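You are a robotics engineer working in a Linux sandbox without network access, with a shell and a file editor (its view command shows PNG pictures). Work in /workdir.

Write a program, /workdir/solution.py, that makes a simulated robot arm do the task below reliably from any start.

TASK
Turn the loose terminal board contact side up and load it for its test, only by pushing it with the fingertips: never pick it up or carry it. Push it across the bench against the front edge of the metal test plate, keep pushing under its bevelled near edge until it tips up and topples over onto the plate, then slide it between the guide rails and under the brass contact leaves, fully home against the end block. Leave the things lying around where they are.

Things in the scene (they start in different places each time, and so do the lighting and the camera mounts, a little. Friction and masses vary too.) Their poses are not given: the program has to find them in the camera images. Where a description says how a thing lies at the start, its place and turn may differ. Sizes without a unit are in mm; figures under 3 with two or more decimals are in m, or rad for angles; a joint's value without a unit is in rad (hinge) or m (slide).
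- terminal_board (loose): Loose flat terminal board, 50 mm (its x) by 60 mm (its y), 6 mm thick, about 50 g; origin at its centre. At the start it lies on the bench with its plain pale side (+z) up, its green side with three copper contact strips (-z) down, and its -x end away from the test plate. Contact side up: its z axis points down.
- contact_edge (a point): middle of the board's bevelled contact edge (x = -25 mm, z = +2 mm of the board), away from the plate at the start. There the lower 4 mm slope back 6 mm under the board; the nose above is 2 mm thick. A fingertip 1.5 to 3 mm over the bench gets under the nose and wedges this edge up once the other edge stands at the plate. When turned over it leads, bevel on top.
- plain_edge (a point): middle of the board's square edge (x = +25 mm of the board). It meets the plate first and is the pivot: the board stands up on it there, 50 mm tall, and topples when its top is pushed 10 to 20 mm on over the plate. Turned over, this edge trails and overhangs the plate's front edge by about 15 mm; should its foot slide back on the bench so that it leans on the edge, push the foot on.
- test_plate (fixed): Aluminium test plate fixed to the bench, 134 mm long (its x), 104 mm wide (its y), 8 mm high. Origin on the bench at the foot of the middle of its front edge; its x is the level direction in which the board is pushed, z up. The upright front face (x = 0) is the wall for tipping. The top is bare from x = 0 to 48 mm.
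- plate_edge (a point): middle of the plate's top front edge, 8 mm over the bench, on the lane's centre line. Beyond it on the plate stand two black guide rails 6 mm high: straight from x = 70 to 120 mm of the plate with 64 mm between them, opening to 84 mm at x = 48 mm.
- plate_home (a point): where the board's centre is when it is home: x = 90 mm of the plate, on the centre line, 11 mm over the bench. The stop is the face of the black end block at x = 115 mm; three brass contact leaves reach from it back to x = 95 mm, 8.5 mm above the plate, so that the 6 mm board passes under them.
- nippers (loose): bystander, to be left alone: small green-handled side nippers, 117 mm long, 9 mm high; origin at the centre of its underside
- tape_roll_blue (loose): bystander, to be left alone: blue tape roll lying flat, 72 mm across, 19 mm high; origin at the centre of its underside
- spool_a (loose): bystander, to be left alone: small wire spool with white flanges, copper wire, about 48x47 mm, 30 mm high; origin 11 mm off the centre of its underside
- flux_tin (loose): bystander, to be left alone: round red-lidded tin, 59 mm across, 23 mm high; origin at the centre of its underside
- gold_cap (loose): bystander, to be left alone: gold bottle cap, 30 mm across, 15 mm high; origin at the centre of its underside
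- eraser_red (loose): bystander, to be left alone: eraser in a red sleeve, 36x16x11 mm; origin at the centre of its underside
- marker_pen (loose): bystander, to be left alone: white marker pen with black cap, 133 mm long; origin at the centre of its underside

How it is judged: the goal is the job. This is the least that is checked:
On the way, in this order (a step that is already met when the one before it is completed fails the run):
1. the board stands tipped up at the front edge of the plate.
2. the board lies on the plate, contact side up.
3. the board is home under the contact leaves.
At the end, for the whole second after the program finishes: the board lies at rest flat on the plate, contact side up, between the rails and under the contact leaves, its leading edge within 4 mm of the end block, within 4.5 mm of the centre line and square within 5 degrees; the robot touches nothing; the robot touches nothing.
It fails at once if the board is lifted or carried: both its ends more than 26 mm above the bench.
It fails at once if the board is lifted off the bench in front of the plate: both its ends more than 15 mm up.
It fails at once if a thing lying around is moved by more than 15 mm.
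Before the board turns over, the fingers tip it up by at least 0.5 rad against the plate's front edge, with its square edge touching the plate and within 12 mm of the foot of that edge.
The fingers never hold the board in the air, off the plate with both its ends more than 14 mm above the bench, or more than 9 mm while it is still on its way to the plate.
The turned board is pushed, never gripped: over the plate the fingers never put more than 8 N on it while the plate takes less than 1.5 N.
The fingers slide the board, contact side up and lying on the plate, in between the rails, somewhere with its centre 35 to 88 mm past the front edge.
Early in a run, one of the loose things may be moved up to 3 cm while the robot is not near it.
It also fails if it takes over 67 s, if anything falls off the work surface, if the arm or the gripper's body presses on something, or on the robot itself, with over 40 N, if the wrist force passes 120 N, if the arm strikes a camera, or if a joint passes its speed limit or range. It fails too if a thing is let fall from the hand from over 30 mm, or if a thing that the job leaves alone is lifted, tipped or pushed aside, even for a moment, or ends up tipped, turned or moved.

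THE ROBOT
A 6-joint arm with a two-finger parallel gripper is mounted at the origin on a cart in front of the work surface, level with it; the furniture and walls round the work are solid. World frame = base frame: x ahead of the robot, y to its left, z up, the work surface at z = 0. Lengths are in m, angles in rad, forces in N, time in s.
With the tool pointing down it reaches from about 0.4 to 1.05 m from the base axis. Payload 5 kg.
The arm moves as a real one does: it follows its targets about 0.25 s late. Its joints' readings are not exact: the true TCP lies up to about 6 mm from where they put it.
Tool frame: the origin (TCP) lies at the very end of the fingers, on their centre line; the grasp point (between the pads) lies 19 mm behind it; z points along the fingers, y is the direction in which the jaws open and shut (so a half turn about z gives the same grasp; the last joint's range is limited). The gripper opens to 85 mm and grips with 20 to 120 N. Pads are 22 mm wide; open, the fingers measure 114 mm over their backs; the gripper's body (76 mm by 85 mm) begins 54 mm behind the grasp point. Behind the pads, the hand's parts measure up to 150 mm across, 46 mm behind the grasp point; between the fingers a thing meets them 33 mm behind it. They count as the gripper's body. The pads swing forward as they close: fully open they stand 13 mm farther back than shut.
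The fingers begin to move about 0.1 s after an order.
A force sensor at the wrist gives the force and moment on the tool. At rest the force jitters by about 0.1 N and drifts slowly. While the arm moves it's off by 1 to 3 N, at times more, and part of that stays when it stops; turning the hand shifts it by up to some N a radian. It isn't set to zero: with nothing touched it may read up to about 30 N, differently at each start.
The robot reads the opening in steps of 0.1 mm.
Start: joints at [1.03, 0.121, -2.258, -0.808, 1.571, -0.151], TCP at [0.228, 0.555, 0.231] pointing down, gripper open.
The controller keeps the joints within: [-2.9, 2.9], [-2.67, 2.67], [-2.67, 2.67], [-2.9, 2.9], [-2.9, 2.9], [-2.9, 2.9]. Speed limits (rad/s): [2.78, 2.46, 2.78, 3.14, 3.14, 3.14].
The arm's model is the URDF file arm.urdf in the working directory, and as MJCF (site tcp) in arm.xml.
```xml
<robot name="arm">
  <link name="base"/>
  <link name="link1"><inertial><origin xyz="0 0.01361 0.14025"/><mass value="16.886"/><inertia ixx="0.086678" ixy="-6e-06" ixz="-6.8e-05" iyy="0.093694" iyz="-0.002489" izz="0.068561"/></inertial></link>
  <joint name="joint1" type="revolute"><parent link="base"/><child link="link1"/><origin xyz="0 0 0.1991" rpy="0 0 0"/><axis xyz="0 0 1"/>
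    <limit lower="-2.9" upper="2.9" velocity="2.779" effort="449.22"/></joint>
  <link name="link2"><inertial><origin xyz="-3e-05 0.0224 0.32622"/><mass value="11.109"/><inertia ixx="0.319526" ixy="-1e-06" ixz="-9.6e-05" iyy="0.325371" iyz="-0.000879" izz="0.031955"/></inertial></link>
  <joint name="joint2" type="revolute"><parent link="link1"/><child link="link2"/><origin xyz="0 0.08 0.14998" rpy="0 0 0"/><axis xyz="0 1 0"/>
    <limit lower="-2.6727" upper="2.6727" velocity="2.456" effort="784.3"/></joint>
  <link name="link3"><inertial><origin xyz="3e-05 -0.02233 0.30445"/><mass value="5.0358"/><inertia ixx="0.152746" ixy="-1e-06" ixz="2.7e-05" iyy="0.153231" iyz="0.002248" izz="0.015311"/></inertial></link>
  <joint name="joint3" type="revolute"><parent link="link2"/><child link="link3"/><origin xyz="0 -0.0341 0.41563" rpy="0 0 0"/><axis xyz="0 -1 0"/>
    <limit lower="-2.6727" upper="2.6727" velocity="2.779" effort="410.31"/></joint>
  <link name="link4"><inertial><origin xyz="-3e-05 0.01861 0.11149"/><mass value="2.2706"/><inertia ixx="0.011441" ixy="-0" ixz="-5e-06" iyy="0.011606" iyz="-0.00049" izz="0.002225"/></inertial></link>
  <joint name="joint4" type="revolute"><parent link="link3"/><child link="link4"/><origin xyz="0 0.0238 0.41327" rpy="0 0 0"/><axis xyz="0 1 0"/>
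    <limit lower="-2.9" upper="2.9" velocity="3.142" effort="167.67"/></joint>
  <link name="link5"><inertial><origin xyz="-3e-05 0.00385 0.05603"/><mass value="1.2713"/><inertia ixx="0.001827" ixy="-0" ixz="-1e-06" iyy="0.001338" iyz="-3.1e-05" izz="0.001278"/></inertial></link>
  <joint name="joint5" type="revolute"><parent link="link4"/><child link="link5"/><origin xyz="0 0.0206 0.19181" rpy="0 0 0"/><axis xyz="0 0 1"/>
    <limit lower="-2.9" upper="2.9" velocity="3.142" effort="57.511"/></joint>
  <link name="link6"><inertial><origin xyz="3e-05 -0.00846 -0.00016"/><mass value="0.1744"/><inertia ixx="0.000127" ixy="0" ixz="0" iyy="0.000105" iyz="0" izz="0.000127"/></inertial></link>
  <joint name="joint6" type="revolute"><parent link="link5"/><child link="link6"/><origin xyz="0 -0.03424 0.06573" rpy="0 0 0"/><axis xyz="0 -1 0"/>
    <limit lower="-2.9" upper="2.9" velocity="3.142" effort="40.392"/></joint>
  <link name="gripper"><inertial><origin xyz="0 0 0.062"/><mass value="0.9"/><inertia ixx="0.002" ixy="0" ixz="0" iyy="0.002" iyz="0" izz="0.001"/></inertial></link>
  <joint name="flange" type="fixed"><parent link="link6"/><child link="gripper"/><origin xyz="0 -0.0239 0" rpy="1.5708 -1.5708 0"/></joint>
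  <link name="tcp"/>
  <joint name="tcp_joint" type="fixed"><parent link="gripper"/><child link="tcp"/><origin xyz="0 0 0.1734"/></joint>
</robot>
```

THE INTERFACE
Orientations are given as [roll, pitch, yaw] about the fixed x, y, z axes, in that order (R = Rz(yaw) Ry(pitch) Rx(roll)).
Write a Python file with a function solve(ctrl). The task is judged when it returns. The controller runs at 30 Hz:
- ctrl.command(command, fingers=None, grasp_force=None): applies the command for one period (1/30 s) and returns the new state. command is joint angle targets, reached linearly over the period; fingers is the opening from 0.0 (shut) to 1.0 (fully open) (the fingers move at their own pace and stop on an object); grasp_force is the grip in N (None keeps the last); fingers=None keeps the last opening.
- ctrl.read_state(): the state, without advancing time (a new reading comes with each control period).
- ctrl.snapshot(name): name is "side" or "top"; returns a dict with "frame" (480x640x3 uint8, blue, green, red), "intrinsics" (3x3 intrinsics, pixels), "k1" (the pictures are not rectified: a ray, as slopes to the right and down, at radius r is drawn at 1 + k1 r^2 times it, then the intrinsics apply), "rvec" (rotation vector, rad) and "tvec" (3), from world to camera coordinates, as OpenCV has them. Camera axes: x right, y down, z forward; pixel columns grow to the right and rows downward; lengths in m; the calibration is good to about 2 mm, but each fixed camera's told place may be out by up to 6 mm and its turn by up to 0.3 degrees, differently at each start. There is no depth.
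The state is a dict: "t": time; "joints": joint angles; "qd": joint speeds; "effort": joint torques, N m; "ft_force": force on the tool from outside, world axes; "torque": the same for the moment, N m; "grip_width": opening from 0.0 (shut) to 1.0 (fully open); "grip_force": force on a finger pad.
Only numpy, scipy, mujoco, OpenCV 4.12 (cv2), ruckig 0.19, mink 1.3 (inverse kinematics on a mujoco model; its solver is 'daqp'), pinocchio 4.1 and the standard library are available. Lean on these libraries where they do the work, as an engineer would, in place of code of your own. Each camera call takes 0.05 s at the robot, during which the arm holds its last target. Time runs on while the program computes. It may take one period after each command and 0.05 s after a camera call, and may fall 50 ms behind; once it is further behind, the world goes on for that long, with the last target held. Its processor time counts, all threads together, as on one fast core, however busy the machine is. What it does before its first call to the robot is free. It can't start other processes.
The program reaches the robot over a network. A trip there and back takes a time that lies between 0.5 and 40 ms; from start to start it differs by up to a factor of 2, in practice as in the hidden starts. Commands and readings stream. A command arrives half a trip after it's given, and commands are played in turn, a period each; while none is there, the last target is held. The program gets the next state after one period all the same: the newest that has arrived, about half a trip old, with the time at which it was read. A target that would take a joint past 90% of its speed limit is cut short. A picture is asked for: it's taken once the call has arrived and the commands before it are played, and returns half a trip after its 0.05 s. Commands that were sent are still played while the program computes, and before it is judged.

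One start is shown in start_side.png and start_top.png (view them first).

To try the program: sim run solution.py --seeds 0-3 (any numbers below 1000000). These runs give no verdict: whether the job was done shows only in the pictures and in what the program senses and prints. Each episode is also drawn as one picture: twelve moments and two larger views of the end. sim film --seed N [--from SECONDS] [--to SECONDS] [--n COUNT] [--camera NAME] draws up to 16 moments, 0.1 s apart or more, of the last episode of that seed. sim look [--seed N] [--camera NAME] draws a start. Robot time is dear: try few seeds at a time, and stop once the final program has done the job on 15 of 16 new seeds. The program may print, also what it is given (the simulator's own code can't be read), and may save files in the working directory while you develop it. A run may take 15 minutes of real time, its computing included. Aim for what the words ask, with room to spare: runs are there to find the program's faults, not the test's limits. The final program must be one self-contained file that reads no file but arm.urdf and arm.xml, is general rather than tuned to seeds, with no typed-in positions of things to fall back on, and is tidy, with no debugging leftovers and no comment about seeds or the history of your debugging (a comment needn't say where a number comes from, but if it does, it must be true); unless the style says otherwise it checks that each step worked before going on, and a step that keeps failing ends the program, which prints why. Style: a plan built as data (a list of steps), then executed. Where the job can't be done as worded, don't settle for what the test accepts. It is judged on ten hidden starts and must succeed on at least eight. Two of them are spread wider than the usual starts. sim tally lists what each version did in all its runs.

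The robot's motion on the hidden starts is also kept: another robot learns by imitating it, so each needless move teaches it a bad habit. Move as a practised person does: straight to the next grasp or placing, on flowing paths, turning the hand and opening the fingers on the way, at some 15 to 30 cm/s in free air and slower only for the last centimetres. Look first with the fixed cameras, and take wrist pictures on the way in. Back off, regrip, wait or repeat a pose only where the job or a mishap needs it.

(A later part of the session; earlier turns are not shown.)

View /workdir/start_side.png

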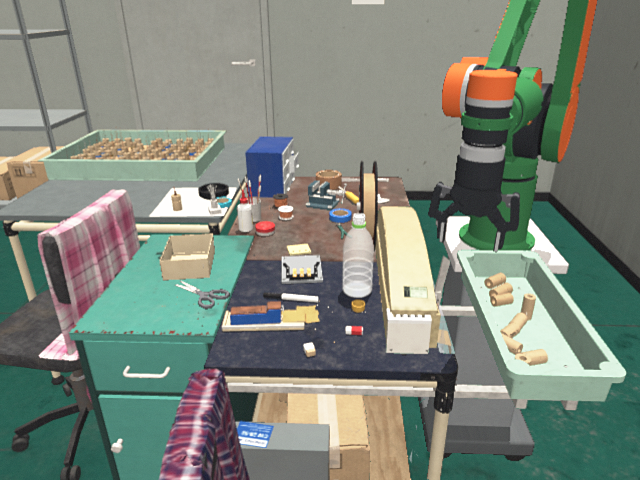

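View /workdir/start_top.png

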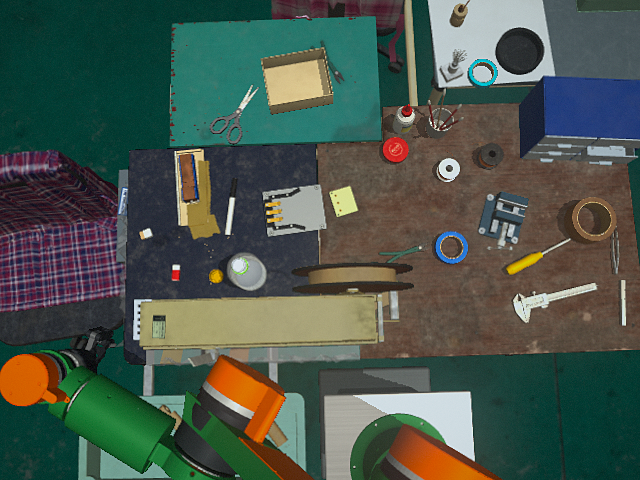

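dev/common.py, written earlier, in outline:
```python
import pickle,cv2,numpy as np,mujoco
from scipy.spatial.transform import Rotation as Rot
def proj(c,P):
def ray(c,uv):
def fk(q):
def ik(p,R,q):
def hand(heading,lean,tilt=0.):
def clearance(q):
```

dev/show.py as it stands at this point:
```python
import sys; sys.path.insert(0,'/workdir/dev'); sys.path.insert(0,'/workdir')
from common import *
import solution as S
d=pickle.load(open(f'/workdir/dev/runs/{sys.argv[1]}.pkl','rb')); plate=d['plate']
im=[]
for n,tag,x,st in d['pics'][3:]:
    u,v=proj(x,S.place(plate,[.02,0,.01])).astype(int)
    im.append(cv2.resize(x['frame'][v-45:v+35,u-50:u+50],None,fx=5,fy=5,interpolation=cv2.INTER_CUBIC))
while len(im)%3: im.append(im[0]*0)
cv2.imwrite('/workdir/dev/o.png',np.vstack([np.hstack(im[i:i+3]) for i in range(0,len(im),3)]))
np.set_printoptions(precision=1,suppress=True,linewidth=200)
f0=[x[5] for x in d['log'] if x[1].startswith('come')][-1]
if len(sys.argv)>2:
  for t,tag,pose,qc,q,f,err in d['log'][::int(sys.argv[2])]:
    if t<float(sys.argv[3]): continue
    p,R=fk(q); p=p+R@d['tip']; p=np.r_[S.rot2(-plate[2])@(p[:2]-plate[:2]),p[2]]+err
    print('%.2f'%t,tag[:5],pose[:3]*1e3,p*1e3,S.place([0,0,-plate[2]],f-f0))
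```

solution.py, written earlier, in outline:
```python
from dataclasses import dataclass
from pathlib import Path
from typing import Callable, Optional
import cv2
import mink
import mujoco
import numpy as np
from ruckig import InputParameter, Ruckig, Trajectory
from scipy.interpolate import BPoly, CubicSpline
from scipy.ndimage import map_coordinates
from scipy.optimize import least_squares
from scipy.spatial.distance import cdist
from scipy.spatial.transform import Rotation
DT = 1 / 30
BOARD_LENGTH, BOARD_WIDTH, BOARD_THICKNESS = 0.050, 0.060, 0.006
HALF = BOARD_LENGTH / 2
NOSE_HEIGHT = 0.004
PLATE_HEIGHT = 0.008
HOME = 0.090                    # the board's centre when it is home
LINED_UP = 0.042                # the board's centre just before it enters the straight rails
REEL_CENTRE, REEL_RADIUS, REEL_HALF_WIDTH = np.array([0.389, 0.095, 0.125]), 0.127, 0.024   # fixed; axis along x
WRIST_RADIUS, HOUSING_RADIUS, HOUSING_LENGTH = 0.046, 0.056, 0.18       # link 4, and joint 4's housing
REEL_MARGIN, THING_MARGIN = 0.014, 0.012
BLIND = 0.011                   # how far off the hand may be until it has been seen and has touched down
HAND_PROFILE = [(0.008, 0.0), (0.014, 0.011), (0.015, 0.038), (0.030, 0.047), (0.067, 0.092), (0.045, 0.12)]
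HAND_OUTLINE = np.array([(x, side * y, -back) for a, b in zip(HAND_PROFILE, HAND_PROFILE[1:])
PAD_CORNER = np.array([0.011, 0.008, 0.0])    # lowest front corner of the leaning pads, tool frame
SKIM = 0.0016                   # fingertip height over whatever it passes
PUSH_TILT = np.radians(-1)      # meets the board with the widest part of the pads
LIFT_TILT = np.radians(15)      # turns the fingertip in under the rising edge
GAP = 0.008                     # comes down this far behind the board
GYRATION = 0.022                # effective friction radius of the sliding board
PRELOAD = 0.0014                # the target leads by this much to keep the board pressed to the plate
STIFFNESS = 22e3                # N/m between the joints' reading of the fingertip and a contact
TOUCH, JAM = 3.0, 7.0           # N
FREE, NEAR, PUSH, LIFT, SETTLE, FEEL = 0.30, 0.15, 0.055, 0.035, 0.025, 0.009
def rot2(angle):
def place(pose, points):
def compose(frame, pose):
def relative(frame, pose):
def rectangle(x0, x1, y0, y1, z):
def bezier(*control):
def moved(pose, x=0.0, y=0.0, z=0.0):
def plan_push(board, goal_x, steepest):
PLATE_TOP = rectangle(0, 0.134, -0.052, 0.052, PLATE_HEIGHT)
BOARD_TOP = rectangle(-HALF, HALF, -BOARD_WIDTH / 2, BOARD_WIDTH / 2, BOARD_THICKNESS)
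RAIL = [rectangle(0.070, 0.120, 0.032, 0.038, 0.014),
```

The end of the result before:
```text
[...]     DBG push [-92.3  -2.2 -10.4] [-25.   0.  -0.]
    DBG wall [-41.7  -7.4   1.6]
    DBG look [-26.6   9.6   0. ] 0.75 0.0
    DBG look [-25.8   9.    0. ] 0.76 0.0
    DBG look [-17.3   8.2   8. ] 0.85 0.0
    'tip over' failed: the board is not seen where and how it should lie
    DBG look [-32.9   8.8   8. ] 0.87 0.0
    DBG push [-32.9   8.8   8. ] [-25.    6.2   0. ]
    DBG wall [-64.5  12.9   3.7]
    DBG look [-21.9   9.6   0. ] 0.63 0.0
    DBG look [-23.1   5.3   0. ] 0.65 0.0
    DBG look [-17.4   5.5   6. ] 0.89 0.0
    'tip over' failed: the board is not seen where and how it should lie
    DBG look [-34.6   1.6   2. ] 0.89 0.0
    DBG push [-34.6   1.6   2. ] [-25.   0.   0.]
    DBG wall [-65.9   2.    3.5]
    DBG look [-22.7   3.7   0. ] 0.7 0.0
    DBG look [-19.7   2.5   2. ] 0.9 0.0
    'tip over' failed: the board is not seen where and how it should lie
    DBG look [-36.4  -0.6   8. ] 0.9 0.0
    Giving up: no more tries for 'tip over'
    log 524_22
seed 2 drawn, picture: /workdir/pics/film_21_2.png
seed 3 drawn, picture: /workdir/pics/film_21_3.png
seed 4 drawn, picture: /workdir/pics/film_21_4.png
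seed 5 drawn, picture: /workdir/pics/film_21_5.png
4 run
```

```bash
cd /workdir/dev; cat > hands.py <<'E'
import sys,glob; sys.path.insert(0,'..')
from common import *
import solution as S
ims=[]
for f in sorted(glob.glob('runs/*.pkl')):
    d=pickle.load(open(f,'rb'))
    for n,tag,x,st in [p for p in d['pics'] if p[1].startswith('touch')][:1]:
        pic=S.Picture(x,d['shift']); p,R=fk(st['joints']); err=[l[6] for l in d['log'] if l[0]<=st['t']][-1]; p=p+[0,0,err[2]]
        c=pic.project(p).astype(int)-[26,28]; Z=11
        im=cv2.resize(x['frame'][c[1]:c[1]+42,c[0]:c[0]+46],None,fx=Z,fy=Z,interpolation=0)
        for P in S.PAD_FLANKS: cv2.polylines(im,[cv2.convexHull(((pic.project(P@R.T+p)-c+.5)*Z).astype('i4'))],1,(0,0,255),1)
        cv2.putText(im,f[5:-4],(5,15),0,.6,(0,255,255)); ims.append(im)
while len(ims)%3: ims.append(ims[0]*0)
cv2.imwrite('o2.png',np.vstack([np.hstack(ims[i:i+3]) for i in range(0,len(ims),3)]))
E
python3 hands.py; python3 show.py 614_45 2 5 | awk '$1<8.2 || $1>10.5'; python3 show.py 592_115 2 7.3 | awk '$1<14'
```

View /workdir/dev/o2.png

```text
5.00 touch [-110.2    3.9   -0.2] [-110.2    4.6    1.7] [-0.4 -0.5 -0.9]
5.07 touch [-110.2    3.9   -0.8] [-110.1    4.7    1.1] [-0.3 -0.5 -0.5]
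5.13 touch [-110.2    3.9   -1.4] [-110.2    4.6    0.6] [-0.5 -0.6 -0.4]
5.20 touch [-110.2    3.9   -2. ] [-110.2    4.3    0.1] [-0.2 -0.8 -0.6]
5.27 touch [-110.2    3.9   -2.6] [-110.2    4.1   -0.3] [-0.3 -0.8 -0. ]
5.33 touch [-110.2    3.9   -3.2] [-110.2    4.    -0.9] [-0.2 -0.6 -0.4]
5.40 touch [-110.2    3.9   -3.8] [-110.2    4.    -1.6] [ 0.1 -0.2 -0. ]
5.47 touch [-110.2    3.9   -4.4] [-110.2    4.    -2.2] [-0.3 -0.3 -0.1]
5.53 touch [-110.2    3.9   -5. ] [-110.2    4.    -2.8] [-0.3  0.   0. ]
5.60 touch [-110.2    3.9   -5.6] [-110.2    4.    -3.4] [ 0.1 -0.2  0.5]
5.67 touch [-110.2    3.9    1.6] [-110.2    3.8   -0.4] [-0.7  1.6  8.9]
5.79 push  [-112.9   -5.7    1.6] [-113.1   -6.2   -0.8] [-0.9  7.2 18. ]
5.86 push  [-112.1   -5.1    1.6] [-113.1   -6.1   -0.5] [-1.2  4.9 10.7]
5.92 push  [-110.5   -3.9    1.6] [-113.1   -6.    -0.1] [-0.7  1.3  1.7]
5.99 push  [-108.2   -2.1    1.6] [-113.1   -6.4    0.6] [-0.3 -0.4 -0.2]
6.06 push  [-105.4    0.2    1.6] [-112.9   -6.5    1.3] [-0.7 -0.5  0.6]
6.12 push  [-102.5    2.5    1.6] [-111.9   -5.3    1.5] [-0.4 -0.8  0.1]
6.19 push  [-99.2   3.9   1.6] [-109.8   -3.3    1.4] [-0.4 -0.5 -0.2]
6.26 push  [-95.6   3.3   1.6] [-107.2   -1.     1.4] [-1.6 -1.  -0. ]
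6.33 push  [-92.1   2.6   1.6] [-104.2    1.2    1.4] [-0.2 -0.5 -0.5]
6.39 push  [-88.7   1.7   1.6] [-101.     2.5    1.5] [-0.3  0.  -1.4]
6.46 push  [-85.3   0.7   1.6] [-97.7   2.9   1.6] [ 0.1 -0.4  0. ]
6.53 push  [-81.9  -0.2   1.6] [-94.4   3.    1.7] [-1.1 -1.3 -0.8]
6.59 push  [-78.4  -1.1   1.6] [-90.9   2.3   2. ] [-1.  -0.6 -0.6]
6.66 push  [-75.   -1.9   1.6] [-87.3   1.2   2.1] [-1.4  0.1 -1.1]
6.72 push  [-71.6  -2.7   1.6] [-83.9   0.    2.1] [ 0.8 -1.3 -0.9]
6.79 push  [-68.1  -3.4   1.6] [-80.6  -0.9   1.9] [ 0.4 -1.5 -0.2]
6.86 push  [-64.6  -4.1   1.6] [-77.2  -1.6   1.6] [-0.2 -1.4  0.5]
6.92 push  [-61.2  -4.7   1.6] [-73.8  -2.1   1.4] [-0.6 -1.   1.2]
6.99 push  [-58.   -5.2   1.6] [-70.4  -2.7   1.4] [-1.2 -1.  -0. ]
7.06 push  [-55.6  -5.5   1.6] [-67.   -3.4   1.5] [-0.2 -0.6 -0.3]
7.12 push  [-54.2  -5.9   1.6] [-63.7  -4.2   1.6] [-0.  -1.7 -0. ]
7.19 push  [-54.   -6.3   1.6] [-60.6  -4.8   1.7] [-0.1 -0.9 -0.1]
7.26 push  [-53.4  -6.3   1.6] [-58.2  -5.3   1.6] [-0.7 -0.5  0.3]
7.33 push  [-52.8  -6.3   1.6] [-56.4  -5.6   1.6] [-0.5  0.2 -0.3]
7.39 push  [-52.2  -6.3   1.6] [-55.2  -5.9   1.6] [-1.6 -0.2 -0.2]
7.46 push  [-48.6  -6.3   1.6] [-49.6  -6.    1.5] [-7.4  0.6  0.7]
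7.58 tip o [-48.6  -6.3   1.8] [-49.5  -6.    1.4] [-10.8   1.6   1.7]
7.65 tip o [-48.6  -6.3   2.8] [-49.5  -6.    1.4] [-10.5   1.7   1.5]
7.72 tip o [-48.6  -6.3   4.6] [-49.5  -6.    1.4] [-10.5   1.1   1.3]
7.78 tip o [-48.4  -6.3   6.8] [-49.5  -6.    1.4] [-10.2   1.1   1.1]
7.85 tip o [-48.2  -6.3   8.9] [-49.3  -6.1   1.8] [-13.    2.5  -0.6]
7.92 tip o [-47.8  -6.3  11.1] [-49.2  -6.4   3. ] [-12.6   2.   -0.2]
7.98 tip o [-47.3  -6.3  13.2] [-49.1  -6.7   4.7] [-11.1   2.1   0.6]
8.05 tip o [-46.7  -6.3  15.2] [-48.9  -6.8   6.8] [-9.8  1.4  1. ]
8.12 tip o [-46.   -6.3  17.3] [-48.6  -6.9   9. ] [-9.4  0.7  1.9]
8.18 tip o [-45.2  -6.3  19.3] [-48.2  -7.   11.2] [-9.9  0.9  1.7]
10.51 slide [-26.4  -3.9  26.5] [-17.   -5.   34.4] [-0.1 -0.7  0.2]
10.57 slide [-27.7  -5.1  22.5] [-20.3  -4.3  32.3] [-0.  -0.8 -0.6]
10.64 slide [-28.3  -5.8  17.3] [-23.7  -3.1  29.4] [-0.3 -1.2 -1.6]
10.71 slide [-28.5  -6.   13. ] [-25.9  -2.8  26.5] [ 1.1 -1.  -0. ]
10.78 slide [-28.6  -6.   10.5] [-26.7  -3.5  23.6] [ 0.  -1.  -0.1]
10.84 slide [-27.7  -5.9   9.6] [-26.9  -4.6  20.2] [-1.1 -0.6 -0.2]
10.91 slide [-25.4  -5.7   9.6] [-27.1  -5.   16.3] [-0.6 -0.9  0.6]
10.97 slide [-22.3  -5.3   9.6] [-27.3  -4.5  12.7] [ 0.3 -0.8  0. ]
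11.04 slide [-18.7  -4.9   9.6] [-26.9  -3.9  10.2] [-0.5 -0.6 -0.2]
11.11 slide [-15.   -4.5   9.6] [-25.6  -3.9   9.3] [-0.4  0.5 -0. ]
11.18 slide [-11.4  -4.1   9.6] [-23.4  -4.4   9.6] [ 0.  -0.2 -0.4]
11.24 slide [-7.8 -3.7  9.6] [-20.7  -4.9  10.2] [-1.  -0.5  0.3]
11.31 slide [-4.2 -3.4  9.6] [-17.3  -5.1  10.7] [-0.7 -0.2  0.2]
11.38 slide [-0.6 -3.1  9.6] [-13.7  -5.1  10.9] [-1.7 -0.8 -0.3]
11.44 slide [ 3.1 -2.8  9.6] [-10.2  -4.7  10.8] [-0.5 -1.   0.3]
11.51 slide [ 6.7 -2.6  9.6] [-6.6 -4.3 10.5] [-0.3 -0.6 -0.2]
11.57 slide [10.3 -2.4  9.6] [-3.1 -3.7 10.1] [-0.5 -1.1 -0.4]
11.64 slide [14.  -2.3  9.6] [ 0.5 -3.2  9.8] [-0.4 -0.4 -0.8]
11.71 slide [17.6 -2.2  9.6] [ 4.1 -2.9  9.6] [ 0.1 -0.4  0.1]
11.78 slide [21.3 -2.2  9.6] [ 7.7 -2.7  9.6] [-0.4 -0.9  0.4]
11.84 slide [25.  -2.2  9.6] [11.3 -2.5  9.6] [-1.2 -1.2  0.1]
11.91 slide [28.6 -2.2  9.6] [14.9 -2.4  9.7] [-0.3 -0.9  0.1]
11.97 slide [32.3 -2.2  9.6] [18.6 -2.3  9.7] [ 0.1 -1.   0.3]
12.04 slide [36.  -2.2  9.6] [22.3 -2.3  9.7] [-0.3 -0.7 -0.4]
12.11 slide [39.7 -2.2  9.6] [26.  -2.3  9.6] [-0.3 -0.4 -0.8]
12.18 slide [43.3 -2.2  9.6] [29.7 -2.3  9.6] [-0.  -0.9 -0.9]
12.24 slide [47.  -2.2  9.6] [33.4 -2.3  9.6] [-0.8 -1.6 -0.9]
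12.31 slide [50.7 -2.2  9.6] [37.1 -2.2  9.6] [-0.4 -1.1  0.1]
12.38 slide [54.3 -2.2  9.6] [40.7 -2.2  9.6] [-0.2 -0.5 -0.3]
12.44 slide [57.3 -2.2  9.6] [44.4 -2.2  9.6] [-0.5 -1.2  0.1]
12.51 slide [59.4 -2.2  9.6] [48.  -2.2  9.6] [-1.4 -1.4 -0.2]
12.57 slide [60.7 -2.2  9.6] [51.5 -2.2  9.6] [-0.2 -1.2 -0.9]
12.64 slide [61.3 -2.2  9.6] [54.5 -2.2  9.6] [-0.7 -0.2  0.6]
12.71 slide [61.9 -2.2  9.6] [56.9 -2.2  9.5] [-0.8 -0.8  0.6]
12.78 slide [62.5 -2.2  9.6] [58.6 -2.2  9.5] [ 0.3 -0.9 -0. ]
12.84 slide [63.1 -2.2  9.6] [59.8 -2.1  9.5] [ 0.3 -0.5  0.2]
12.91 slide [63.7 -2.2  9.6] [60.7 -2.1  9.6] [-0.3 -0.3 -0.4]
12.97 slide [64.3 -2.2  9.6] [61.5 -2.1  9.6] [-0.6 -0.6 -0.3]
13.04 slide [64.9 -2.2  9.6] [62.2 -2.2  9.7] [-0.4 -0.5 -0.1]
13.11 slide [65.5 -2.2  9.6] [62.9 -2.2  9.7] [-0.4 -1.  -0.2]
13.18 slide [66.1 -2.2  9.6] [63.6 -2.2  9.7] [-0.7 -0.6 -0.2]
13.24 slide [66.7 -2.2  9.6] [64.3 -2.2  9.6] [-2.  -0.4 -0.2]
13.31 withd [67.  -2.2  9.6] [64.7 -2.2  9.6] [-6.9 -0.5  0.7]
13.38 withd [66.2 -2.2  9.7] [65.  -2.2  9.5] [-12.   -0.7   1.5]
13.44 withd [63.8 -2.2 10.6] [65.1 -2.3  9.4] [-13.9   0.1   2.5]
13.51 withd [60.9 -2.2 14. ] [65.1 -2.3  9.4] [-13.9   0.    3. ]
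13.57 withd [58.5 -2.2 20. ] [65.  -2.2  9.4] [-11.   -0.3   1.8]
13.64 withd [56.8 -2.2 28.1] [64.3 -2.2 10.2] [-2.  -0.9 -0.4]
13.71 withd [55.8 -2.2 37. ] [63.  -1.9 12.4] [-0.6 -0.4 -1.1]
13.78 withd [55.3 -2.2 45.2] [61.2 -1.3 16.7] [-0.1 -1.  -0.6]
13.84 withd [55.1 -2.2 51.7] [59.3 -1.1 23.4] [-1.5 -0.8 -0.9]
13.91 withd [55.  -2.2 56.2] [57.8 -1.8 32. ] [-0.1 -0.3  0.3]
13.97 withd [55.  -2.2 58.8] [57.  -3.  41.2] [ 0.2 -0.4  0.9]
14.04 withd [55.  -2.2 59.6] [56.6 -4.2 49.1] [-0.5 -0.4  0.6]
7.33 push  [-56.3  -7.9   1.6] [-68.6  -8.    1.6] [-1.   0.2 -0.2]
7.39 push  [-54.7  -7.9   1.6] [-65.   -8.    1.6] [-0.5  0.2 -1. ]
7.46 push  [-54.   -7.7   1.6] [-61.8  -8.    1.6] [-0.   0.2 -0.3]
7.53 push  [-53.4  -7.7   1.6] [-59.1  -7.9   1.6] [-0.4 -1.  -1.1]
7.59 push  [-52.8  -7.7   1.6] [-57.   -7.9   1.6] [-0.3 -0.2 -0.4]
7.66 push  [-52.2  -7.7   1.6] [-55.6  -7.8   1.6] [-0.6  0.2 -0.4]
7.72 push  [-51.6  -7.7   1.6] [-54.6  -7.7   1.6] [-0.7 -0.3 -0.1]
7.79 push  [-51.   -7.7   1.6] [-53.8  -7.7   1.6] [-0.7  0.1 -0.3]
7.86 push  [-50.4  -7.7   1.6] [-53.1  -7.7   1.6] [-0.7  0.  -0.3]
7.92 push  [-49.8  -7.7   1.6] [-52.5  -7.8   1.6] [-0.4  0.  -0.1]
7.99 push  [-49.2  -7.7   1.6] [-51.8  -7.8   1.6] [-0.3  0.1 -0.3]
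8.06 push  [-48.6  -7.7   1.6] [-51.2  -7.8   1.6] [-0.4 -0.5 -0.3]
8.12 push  [-48.   -7.7   1.6] [-50.6  -7.7   1.6] [-0.6 -0.2 -0.1]
8.19 push  [-47.4  -7.7   1.6] [-50.   -7.7   1.6] [-0.8 -0.  -0.6]
8.26 push  [-46.8  -7.7   1.6] [-49.4  -7.7   1.6] [-0.4  0.6 -0.3]
8.32 push  [-46.2  -7.7   1.6] [-48.6  -7.7   1.6] [-0.9 -0.1 -0.2]
8.39 push  [-45.6  -7.7   1.6] [-48.   -7.7   1.6] [-1.2  0.2  0. ]
8.46 push  [-45.   -7.7   1.6] [-47.3  -7.7   1.6] [-0.6  0.  -0.2]
8.53 push  [-44.4  -7.7   1.6] [-46.7  -7.7   1.6] [-2.2 -0.3 -0.6]
8.59 push  [-48.6  -7.7   1.6] [-49.6  -7.8   1.6] [-8.   0.  -0.5]
8.72 tip o [-48.6  -7.7   1.8] [-49.4  -7.8   1.6] [-12.    0.7  -0.4]
8.79 tip o [-48.6  -7.7   2.8] [-49.4  -7.8   1.6] [-11.9   0.5  -0.4]
8.86 tip o [-48.6  -7.7   4.6] [-49.4  -7.7   1.6] [-12.2  -0.2  -0.5]
8.93 tip o [-48.4  -7.7   6.8] [-49.3  -7.6   1.5] [-14.6  -3.    0.5]
8.99 tip o [-48.2  -7.7   8.9] [-49.2  -7.4   1.8] [-16.7  -4.3  -0.4]
9.06 tip o [-47.8  -7.7  11.1] [-49.1  -7.3   2.8] [-15.6  -3.6  -0.9]
9.12 tip o [-47.3  -7.7  13.2] [-49.   -7.5   4.4] [-15.5  -1.6  -0.5]
9.19 tip o [-46.7  -7.7  15.2] [-48.8  -7.7   6.6] [-14.1   0.8   0.9]
9.26 tip o [-46.   -7.7  17.3] [-48.5  -8.    8.8] [-12.7   2.1   1.1]
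9.32 tip o [-45.2  -7.7  19.3] [-48.1  -8.2  11.1] [-13.8   2.9   1.6]
9.39 tip o [-44.4  -7.7  21.3] [-47.5  -8.3  13.2] [-13.    2.8   2. ]
9.46 tip o [-43.4  -7.7  23.3] [-46.9  -8.2  15.2] [-12.9   1.6   3. ]
9.53 tip o [-42.4  -7.7  25.2] [-46.2  -8.1  17.2] [-13.3   0.1   4.1]
9.59 tip o [-41.2  -7.7  27. ] [-45.4  -7.9  19.1] [-13.4  -0.9   4.8]
9.66 tip o [-39.9  -7.7  28.7] [-44.5  -7.7  21. ] [-13.4  -1.9   5. ]
9.72 tip o [-38.6  -7.7  30.4] [-43.6  -7.7  22.9] [-13.5  -1.9   5.6]
9.79 tip o [-37.1  -7.7  32. ] [-41.9  -7.7  24.8] [-8.9 -1.3  5. ]
9.86 tip o [-35.5  -7.7  33.4] [-40.7  -7.7  26.6] [-8.4 -1.6  4.5]
9.93 tip o [-33.4  -7.7  34.8] [-39.3  -7.7  28.3] [-8.4 -2.   5.6]
9.99 tip o [-30.4  -7.7  36.2] [-37.7  -7.6  29.9] [-2.1 -0.1 -1. ]
10.06 tip o [-26.9  -7.7  37.1] [-35.6  -7.3  31.2] [ 0.  -0.4 -0.3]
10.12 tip o [-23.3  -7.7  37.6] [-33.7  -7.2  32.6] [-0.4  0.3 -0.4]
10.19 tip o [-19.7  -7.7  37.9] [-31.6  -7.3  34.1] [-0.9 -0.   0. ]
10.26 tip o [-16.   -7.7  38. ] [-29.3  -7.7  35.5] [-2.  -0.3  0.5]
10.32 tip o [-12.4  -7.7  38. ] [-26.1  -8.   36.6] [-1.9  0.6 -0.1]
10.39 tip o [-8.7 -7.7 38.1] [-22.4  -8.2  37.4] [ 0.7 -0.1 -1. ]
10.46 tip o [-5.1 -7.7 38.1] [-18.4  -8.5  38. ] [-0.6  1.4 -0.4]
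10.53 tip o [-1.4 -7.7 38.1] [-14.5  -8.8  38.3] [-0.1  0.4 -0.2]
10.59 tip o [ 2.2 -7.7 38. ] [-10.8  -8.8  38.5] [-0.4  0.1 -0.6]
10.66 tip o [ 5.5 -7.7 38. ] [-7.3 -8.5 38.4] [-0.1  0.3 -1.2]
10.72 tip o [ 7.9 -7.7 38. ] [-3.8 -8.2 38.5] [-0.1 -1.1 -1.5]
10.79 tip o [ 9.4 -7.7 38. ] [-0.4 -8.2 38.7] [ 0.3  0.5 -0.8]
10.86 tip o [10.  -7.7 38. ] [ 2.6 -8.2 38.7] [ 0.6 -0.6 -0.3]
10.93 tip o [10.  -7.7 38. ] [ 5.1 -8.  38.6] [0.  0.1 0.1]
10.99 tip o [ 9.3 -7.6 38. ] [ 7.  -7.9 38.3] [-0.1 -0.5 -0.5]
11.06 tip o [ 7.3 -7.4 38. ] [ 8.1 -7.7 38. ] [ 0.2  0.1 -0.1]
11.12 tip o [ 4.  -7.1 37.9] [ 8.6 -7.7 37.9] [ 0.2 -0.3 -0.9]
11.19 tip o [-0.5 -6.6 37.6] [ 8.2 -7.8 37.8] [ 0.5 -0.5 -0.4]
11.26 tip o [-6.3 -5.9 37. ] [ 6.4 -7.4 37.3] [ 0.1 -0.2 -0.8]
11.32 tip o [-12.6  -5.3  35.8] [ 3.7 -6.8 36.8] [ 0.2  0.5 -1.1]
11.39 tip o [-18.4  -4.7  33.8] [ 0.  -6.2 36.5] [-0.1 -0.2 -0.9]
11.46 tip o [-22.6  -4.4  31.1] [-4.5 -5.9 36.2] [-0.1  1.3 -0.4]
11.53 tip o [-25.   -4.3  28. ] [-9.3 -5.6 35.7] [ 0.5  0.4 -0.2]
11.65 slide [-25.3  -3.9  26.2] [-17.1  -5.5  33.7] [-1.1 -1.  -0.5]
11.72 slide [-25.4  -3.6  22. ] [-20.1  -5.2  31.7] [ 0.4  0.1 -0.5]
11.78 slide [-25.5  -3.5  16.9] [-22.7  -4.8  29.3] [-0.5  0.8 -1. ]
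11.85 slide [-25.6  -3.5  12.8] [-24.2  -4.6  26.8] [ 0.2 -0.7 -1.3]
11.92 slide [-25.6  -3.4  10.4] [-24.7  -4.3  23.7] [ 0.1 -1.3  0.3]
11.98 slide [-24.7  -3.5   9.6] [-24.9  -4.1  20.2] [ 0.8 -0.6 -1.1]
12.05 slide [-22.4  -3.8   9.6] [-24.9  -3.6  16.4] [-0.4 -0.1 -0.9]
12.12 slide [-19.2  -4.1   9.6] [-24.8  -2.8  12.9] [ 0.2 -0.5  0.1]
12.18 slide [-15.6  -4.6   9.6] [-24.   -2.   10.4] [-0.8  0.2 -0.4]
12.25 slide [-11.9  -5.    9.6] [-22.5  -1.6   9.2] [-0.3  0.2  0.2]
12.32 slide [-8.3 -5.4  9.6] [-20.2  -2.1   9.1] [-0.1  0.3 -0.6]
12.38 slide [-4.6 -5.8  9.6] [-17.3  -3.4   9.8] [ 0.4  0.1 -0.6]
12.45 slide [-1.  -6.1  9.6] [-14.   -5.   10.6] [-0.8 -0.8 -1.1]
12.52 slide [ 2.6 -6.4  9.6] [-10.5  -6.1  10.9] [-1.  -0.3 -0. ]
12.58 slide [ 6.3 -6.7  9.6] [-6.9 -6.3 10.7] [ 0.  -0.4 -0.9]
12.65 slide [ 9.9 -6.9  9.6] [-3.3 -6.3 10.2] [-1.  -0.4  0.4]
12.72 slide [13.6 -7.1  9.6] [ 0.3 -6.3  9.8] [ 0.9 -0.4  0.3]
12.78 slide [17.3 -7.2  9.6] [ 3.9 -6.4  9.6] [-0.3 -0.1  0.1]
12.85 slide [21.  -7.2  9.6] [ 7.5 -6.6  9.5] [-0.7  0.2 -0.4]
12.92 slide [24.7 -7.2  9.6] [11.1 -6.9  9.6] [ 0.1 -1.7 -0.4]
12.98 slide [28.4 -7.2  9.6] [14.8 -7.1  9.6] [ 0.1 -1.  -0.3]
13.05 slide [32.1 -7.2  9.6] [18.4 -7.2  9.7] [-0.5 -0.5 -0.4]
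13.12 slide [35.8 -7.2  9.6] [21.8 -7.2  9.7] [-0.6  0.1 -0.4]
13.18 slide [39.5 -7.2  9.6] [25.  -7.4  9.7] [-11.1  -9.1  -0.2]
13.25 slide [39.2 -7.2  9.6] [28.3 -8.1 10.1] [ 0.4  1.7 -1.6]
13.32 slide [37.7 -7.2  9.7] [32.4 -7.8 10. ] [-0.8  0.5  0.7]
13.38 slide [34.4 -7.2 10.8] [35.1 -7.3  9.7] [-0.7 -0.5  0.2]
13.45 slide [30.7 -7.2 14.3] [36.5 -6.9  9.5] [ 0.1 -0.2 -0.3]
13.52 slide [28.5 -7.2 19.7] [36.3 -6.7  9.4] [-0.2 -0.2 -1. ]
13.58 slide [27.7 -7.2 24.8] [35.1 -6.7 10.2] [ 0.   0.3 -2.3]
13.65 slide [27.5 -7.2 28.2] [33.2 -6.9 12.6] [-0.1 -0.9 -1.3]
13.72 slide [27.5 -7.2 29.8] [31.  -7.1 16.6] [-0.7  0.8 -0.9]
13.78 slide [27.5 -7.2 30. ] [29.4 -7.7 21.6] [-1.3  0.4  1.3]
13.91 slide [27.7 -7.1 30. ] [28.1 -9.  29.3] [-0.3 -0.6 -0.3]
13.97 slide [29.4 -6.8 29.9] [28.  -9.1 30.8] [ 0.2  0.1 -0.2]
```

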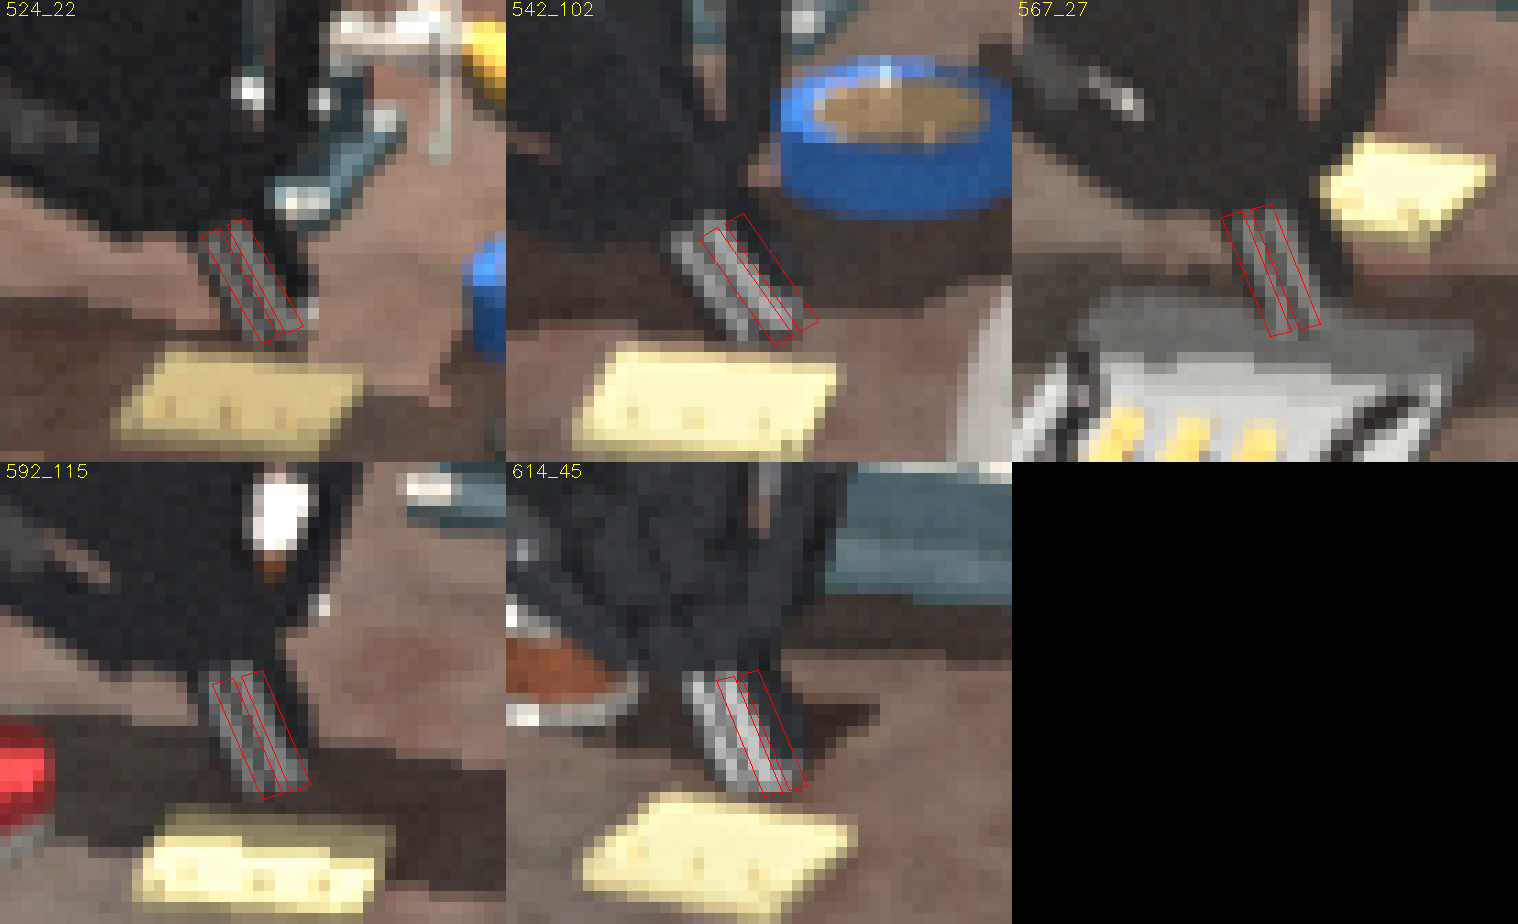

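```bash
cd /workdir/dev; python3 show.py 614_45 1 8.2 | awk '$1<9.4'; python3 show.py 592_115 1 13.05 | awk '$1<13.35 || $1>14.3' | head -70
```

View /workdir/dev/o.png

```text
8.22 tip o [-44.8  -6.3  20.3] [-47.9  -7.1  12.3] [-9.5  1.4  1.2]
8.25 tip o [-44.4  -6.3  21.3] [-47.6  -7.1  13.4] [-8.6  1.   1.4]
8.28 tip o [-43.9  -6.3  22.3] [-47.3  -7.2  14.4] [-9.   1.6  1.7]
8.32 tip o [-43.4  -6.3  23.3] [-47.   -7.2  15.5] [-8.4  0.9  1.7]
8.35 tip o [-42.9  -6.3  24.2] [-46.6  -7.2  16.5] [-8.2  0.6  1.9]
8.38 tip o [-42.4  -6.3  25.2] [-46.3  -7.3  17.5] [-8.3  0.3  2.1]
8.42 tip o [-41.8  -6.3  26.1] [-45.9  -7.3  18.5] [-8.6 -0.4  2.2]
8.45 tip o [-41.2  -6.3  27. ] [-45.5  -7.3  19.5] [-8.8 -1.1  1.9]
8.48 tip o [-40.6  -6.3  27.9] [-45.   -7.3  20.5] [-8.3 -0.9  2.5]
8.52 tip o [-39.9  -6.3  28.7] [-44.6  -7.3  21.5] [-8.4 -0.   3. ]
8.55 tip o [-39.3  -6.3  29.6] [-44.1  -7.4  22.5] [-7.2 -0.5  2.4]
8.58 tip o [-38.6  -6.3  30.4] [-43.5  -7.4  23.5] [-8.3 -0.4  2. ]
8.62 tip o [-37.9  -6.3  31.2] [-43.   -7.4  24.4] [-8.2  0.1  2.2]
8.65 tip o [-37.1  -6.3  32. ] [-42.4  -7.5  25.4] [-8.1 -0.4  3.5]
8.68 tip o [-36.3  -6.3  32.7] [-41.8  -7.5  26.3] [-7.4 -0.3  3.7]
8.72 tip o [-35.5  -6.3  33.4] [-41.2  -7.5  27.2] [-7.8 -0.5  3. ]
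8.75 tip o [-34.6  -6.3  34.1] [-40.6  -7.5  28.1] [-7.6 -1.   3.3]
8.78 tip o [-33.4  -6.3  34.8] [-39.9  -7.6  28.9] [-7.8 -0.3  4. ]
8.82 tip o [-32.   -6.3  35.5] [-39.3  -7.6  29.8] [-8.2 -0.7  4.6]
8.85 tip o [-30.4  -6.3  36.2] [-38.6  -7.6  30.6] [-8.   0.1  5.4]
8.88 tip o [-28.7  -6.3  36.7] [-37.8  -7.6  31.4] [-8.2 -0.   5.6]
8.92 tip o [-26.9  -6.3  37.1] [-37.1  -7.7  32.2] [-8.9  0.   6.1]
8.95 tip o [-25.1  -6.3  37.4] [-36.2  -7.7  32.9] [-10.3   0.5   7.4]
8.98 tip o [-23.3  -6.3  37.6] [-35.3  -7.8  33.6] [-12.4   0.1  10.3]
9.02 tip o [-21.5  -6.3  37.8] [-34.4  -7.8  34.3] [-14.2   0.7  12.9]
9.05 tip o [-19.7  -6.3  37.9] [-33.5  -7.9  34.9] [-16.4   0.2  15.6]
9.08 tip o [-17.8  -6.3  37.9] [-32.5  -8.   35.5] [-18.5  -0.5  18.4]
9.12 tip o [-16.   -6.3  38. ] [-31.4  -8.   36. ] [-23.1  -0.6  25.7]
9.15 tip o [-14.2  -6.3  38. ] [-30.3  -8.1  36.5] [-29.4  -0.6  33.2]
9.18 tip o [-12.4  -6.3  38. ] [-29.1  -8.2  37. ] [-32.8   1.   41. ]
9.22 tip o [-10.6  -6.3  38. ] [-27.   -8.   37.3] [ 1.   0.7 -3.9]
9.25 tip o [-8.7 -6.3 38.1] [-24.2  -7.6  37.6] [ 1.3 -1.1 -0. ]
9.28 tip o [-6.9 -6.3 38.1] [-21.9  -7.1  37.6] [-0.8 -1.5  0.2]
9.32 tip o [-5.1 -6.3 38.1] [-19.6  -6.5  37.6] [-0.7 -0.6 -0.2]
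9.35 tip o [-3.2 -6.3 38.1] [-17.4  -6.1  37.6] [ 0.2 -1.2  0.7]
9.38 tip o [-1.4 -6.3 38.1] [-15.2  -5.8  37.6] [-0.3 -0.3  0.4]
13.05 slide [32.1 -7.2  9.6] [18.4 -7.2  9.7] [-0.5 -0.5 -0.4]
13.08 slide [33.9 -7.2  9.6] [20.1 -7.2  9.7] [-0.7 -0.1 -0.2]
13.12 slide [35.8 -7.2  9.6] [21.8 -7.2  9.7] [-0.6  0.1 -0.4]
13.15 slide [37.6 -7.2  9.6] [23.5 -7.2  9.6] [-3.2 -3.  -0.8]
13.18 slide [39.5 -7.2  9.6] [25.  -7.4  9.7] [-11.1  -9.1  -0.2]
13.22 slide [39.4 -7.2  9.6] [26.5 -7.9 10. ] [-16.8 -13.4   0.9]
13.25 slide [39.2 -7.2  9.6] [28.3 -8.1 10.1] [ 0.4  1.7 -1.6]
13.28 slide [38.7 -7.2  9.6] [30.4 -8.1 10.1] [-0.9  0.1  0.3]
13.32 slide [37.7 -7.2  9.7] [32.4 -7.8 10. ] [-0.8  0.5  0.7]
14.31 slide [55.6 -2.3 17.1] [36.6 -4.8 27.8] [ 0.1 -1.  -0.5]
14.34 slide [56.5 -2.1 14.9] [39.3 -4.2 27. ] [-0.7 -0.7 -1.1]
14.38 slide [56.9 -2.  13. ] [42.1 -3.6 25.9] [ 0.3 -0.5  0.4]
14.41 slide [57.1 -2.  11.5] [44.9 -3.2 24.5] [-0.1 -0.4  0.1]
14.44 slide [57.2 -2.  10.5] [47.5 -2.7 22.9] [ 0.5 -0.1 -0.7]
14.47 slide [57.2 -2.   9.6] [49.7 -2.4 21.1] [ 0.3 -0.2 -0.4]
14.51 slide [57.8 -1.7  9.6] [51.6 -2.1 19.1] [ 1.2  0.4 -0.4]
14.54 slide [58.5 -1.3  9.6] [53.1 -1.8 17. ] [ 0.3  0.1 -0.3]
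14.57 slide [59.3 -0.8  9.6] [54.2 -1.4 15. ] [-0.6 -0.1 -0.4]
14.61 slide [59.9 -0.5  9.6] [55.  -1.2 13.2] [-4.7 -0.8 20.9]
14.64 slide [60.4 -0.2  9.6] [55.3 -1.8 12.2] [-12.    7.9  65.1]
14.68 slide [60.4 -0.2  9.6] [55.6 -2.8 11.9] [-8.2 14.1 77.9]
14.71 slide [60.2 -0.2  9.6] [56.  -3.8 12. ] [-8.7 11.9 74.7]
14.74 slide [59.7 -0.2  9.6] [56.5 -4.3 12.1] [-8.7  8.4 66.1]
14.78 slide [58.7 -0.2  9.7] [57.1 -4.7 12.3] [-9.3  5.5 58.4]
14.81 slide [57.2 -0.2 10. ] [57.5 -4.9 12.4] [-9.   4.2 53.3]
14.84 slide [55.4 -0.2 10.8] [57.9 -5.1 12.5] [-9.   4.  49.7]
14.88 slide [53.4 -0.2 12.2] [58.2 -5.2 12.5] [-8.8  2.6 49.1]
14.91 slide [51.7 -0.2 14.3] [58.2 -5.2 12.5] [-8.7  1.2 50.7]
14.94 slide [50.4 -0.2 16.9] [58.2 -5.2 12.5] [-4.1 -0.7 52.4]
14.97 slide [49.5 -0.2 19.7] [58.  -5.1 12.5] [ 1.6 -3.4 49.6]
15.01 slide [48.9 -0.2 22.4] [57.8 -5.  12.8] [ 5.8 -2.6 38.5]
15.04 slide [48.6 -0.2 24.8] [57.2 -4.5 13. ] [ 4.5 -1.1 27.3]
15.07 slide [48.5 -0.2 26.7] [56.2 -3.6 13.3] [ 2.2 -1.5 16.6]
15.11 slide [48.4 -0.2 28.2] [55.1 -2.3 13.8] [ 1.2 -1.5  4.9]
15.14 slide [48.4 -0.2 29.2] [53.9 -1.1 14.5] [ 0.4 -0.4 -0. ]
15.18 slide [48.4 -0.2 29.8] [52.8 -0.1 15.6] [ 0.  -0.6  0.4]
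15.21 slide [48.4 -0.2 30. ] [52.   0.4 17.2] [ 0.1  0.9 -0.5]
15.24 slide [48.4 -0.2 30. ] [51.3  0.5 19.1] [-0.6  1.2 -0.5]
```

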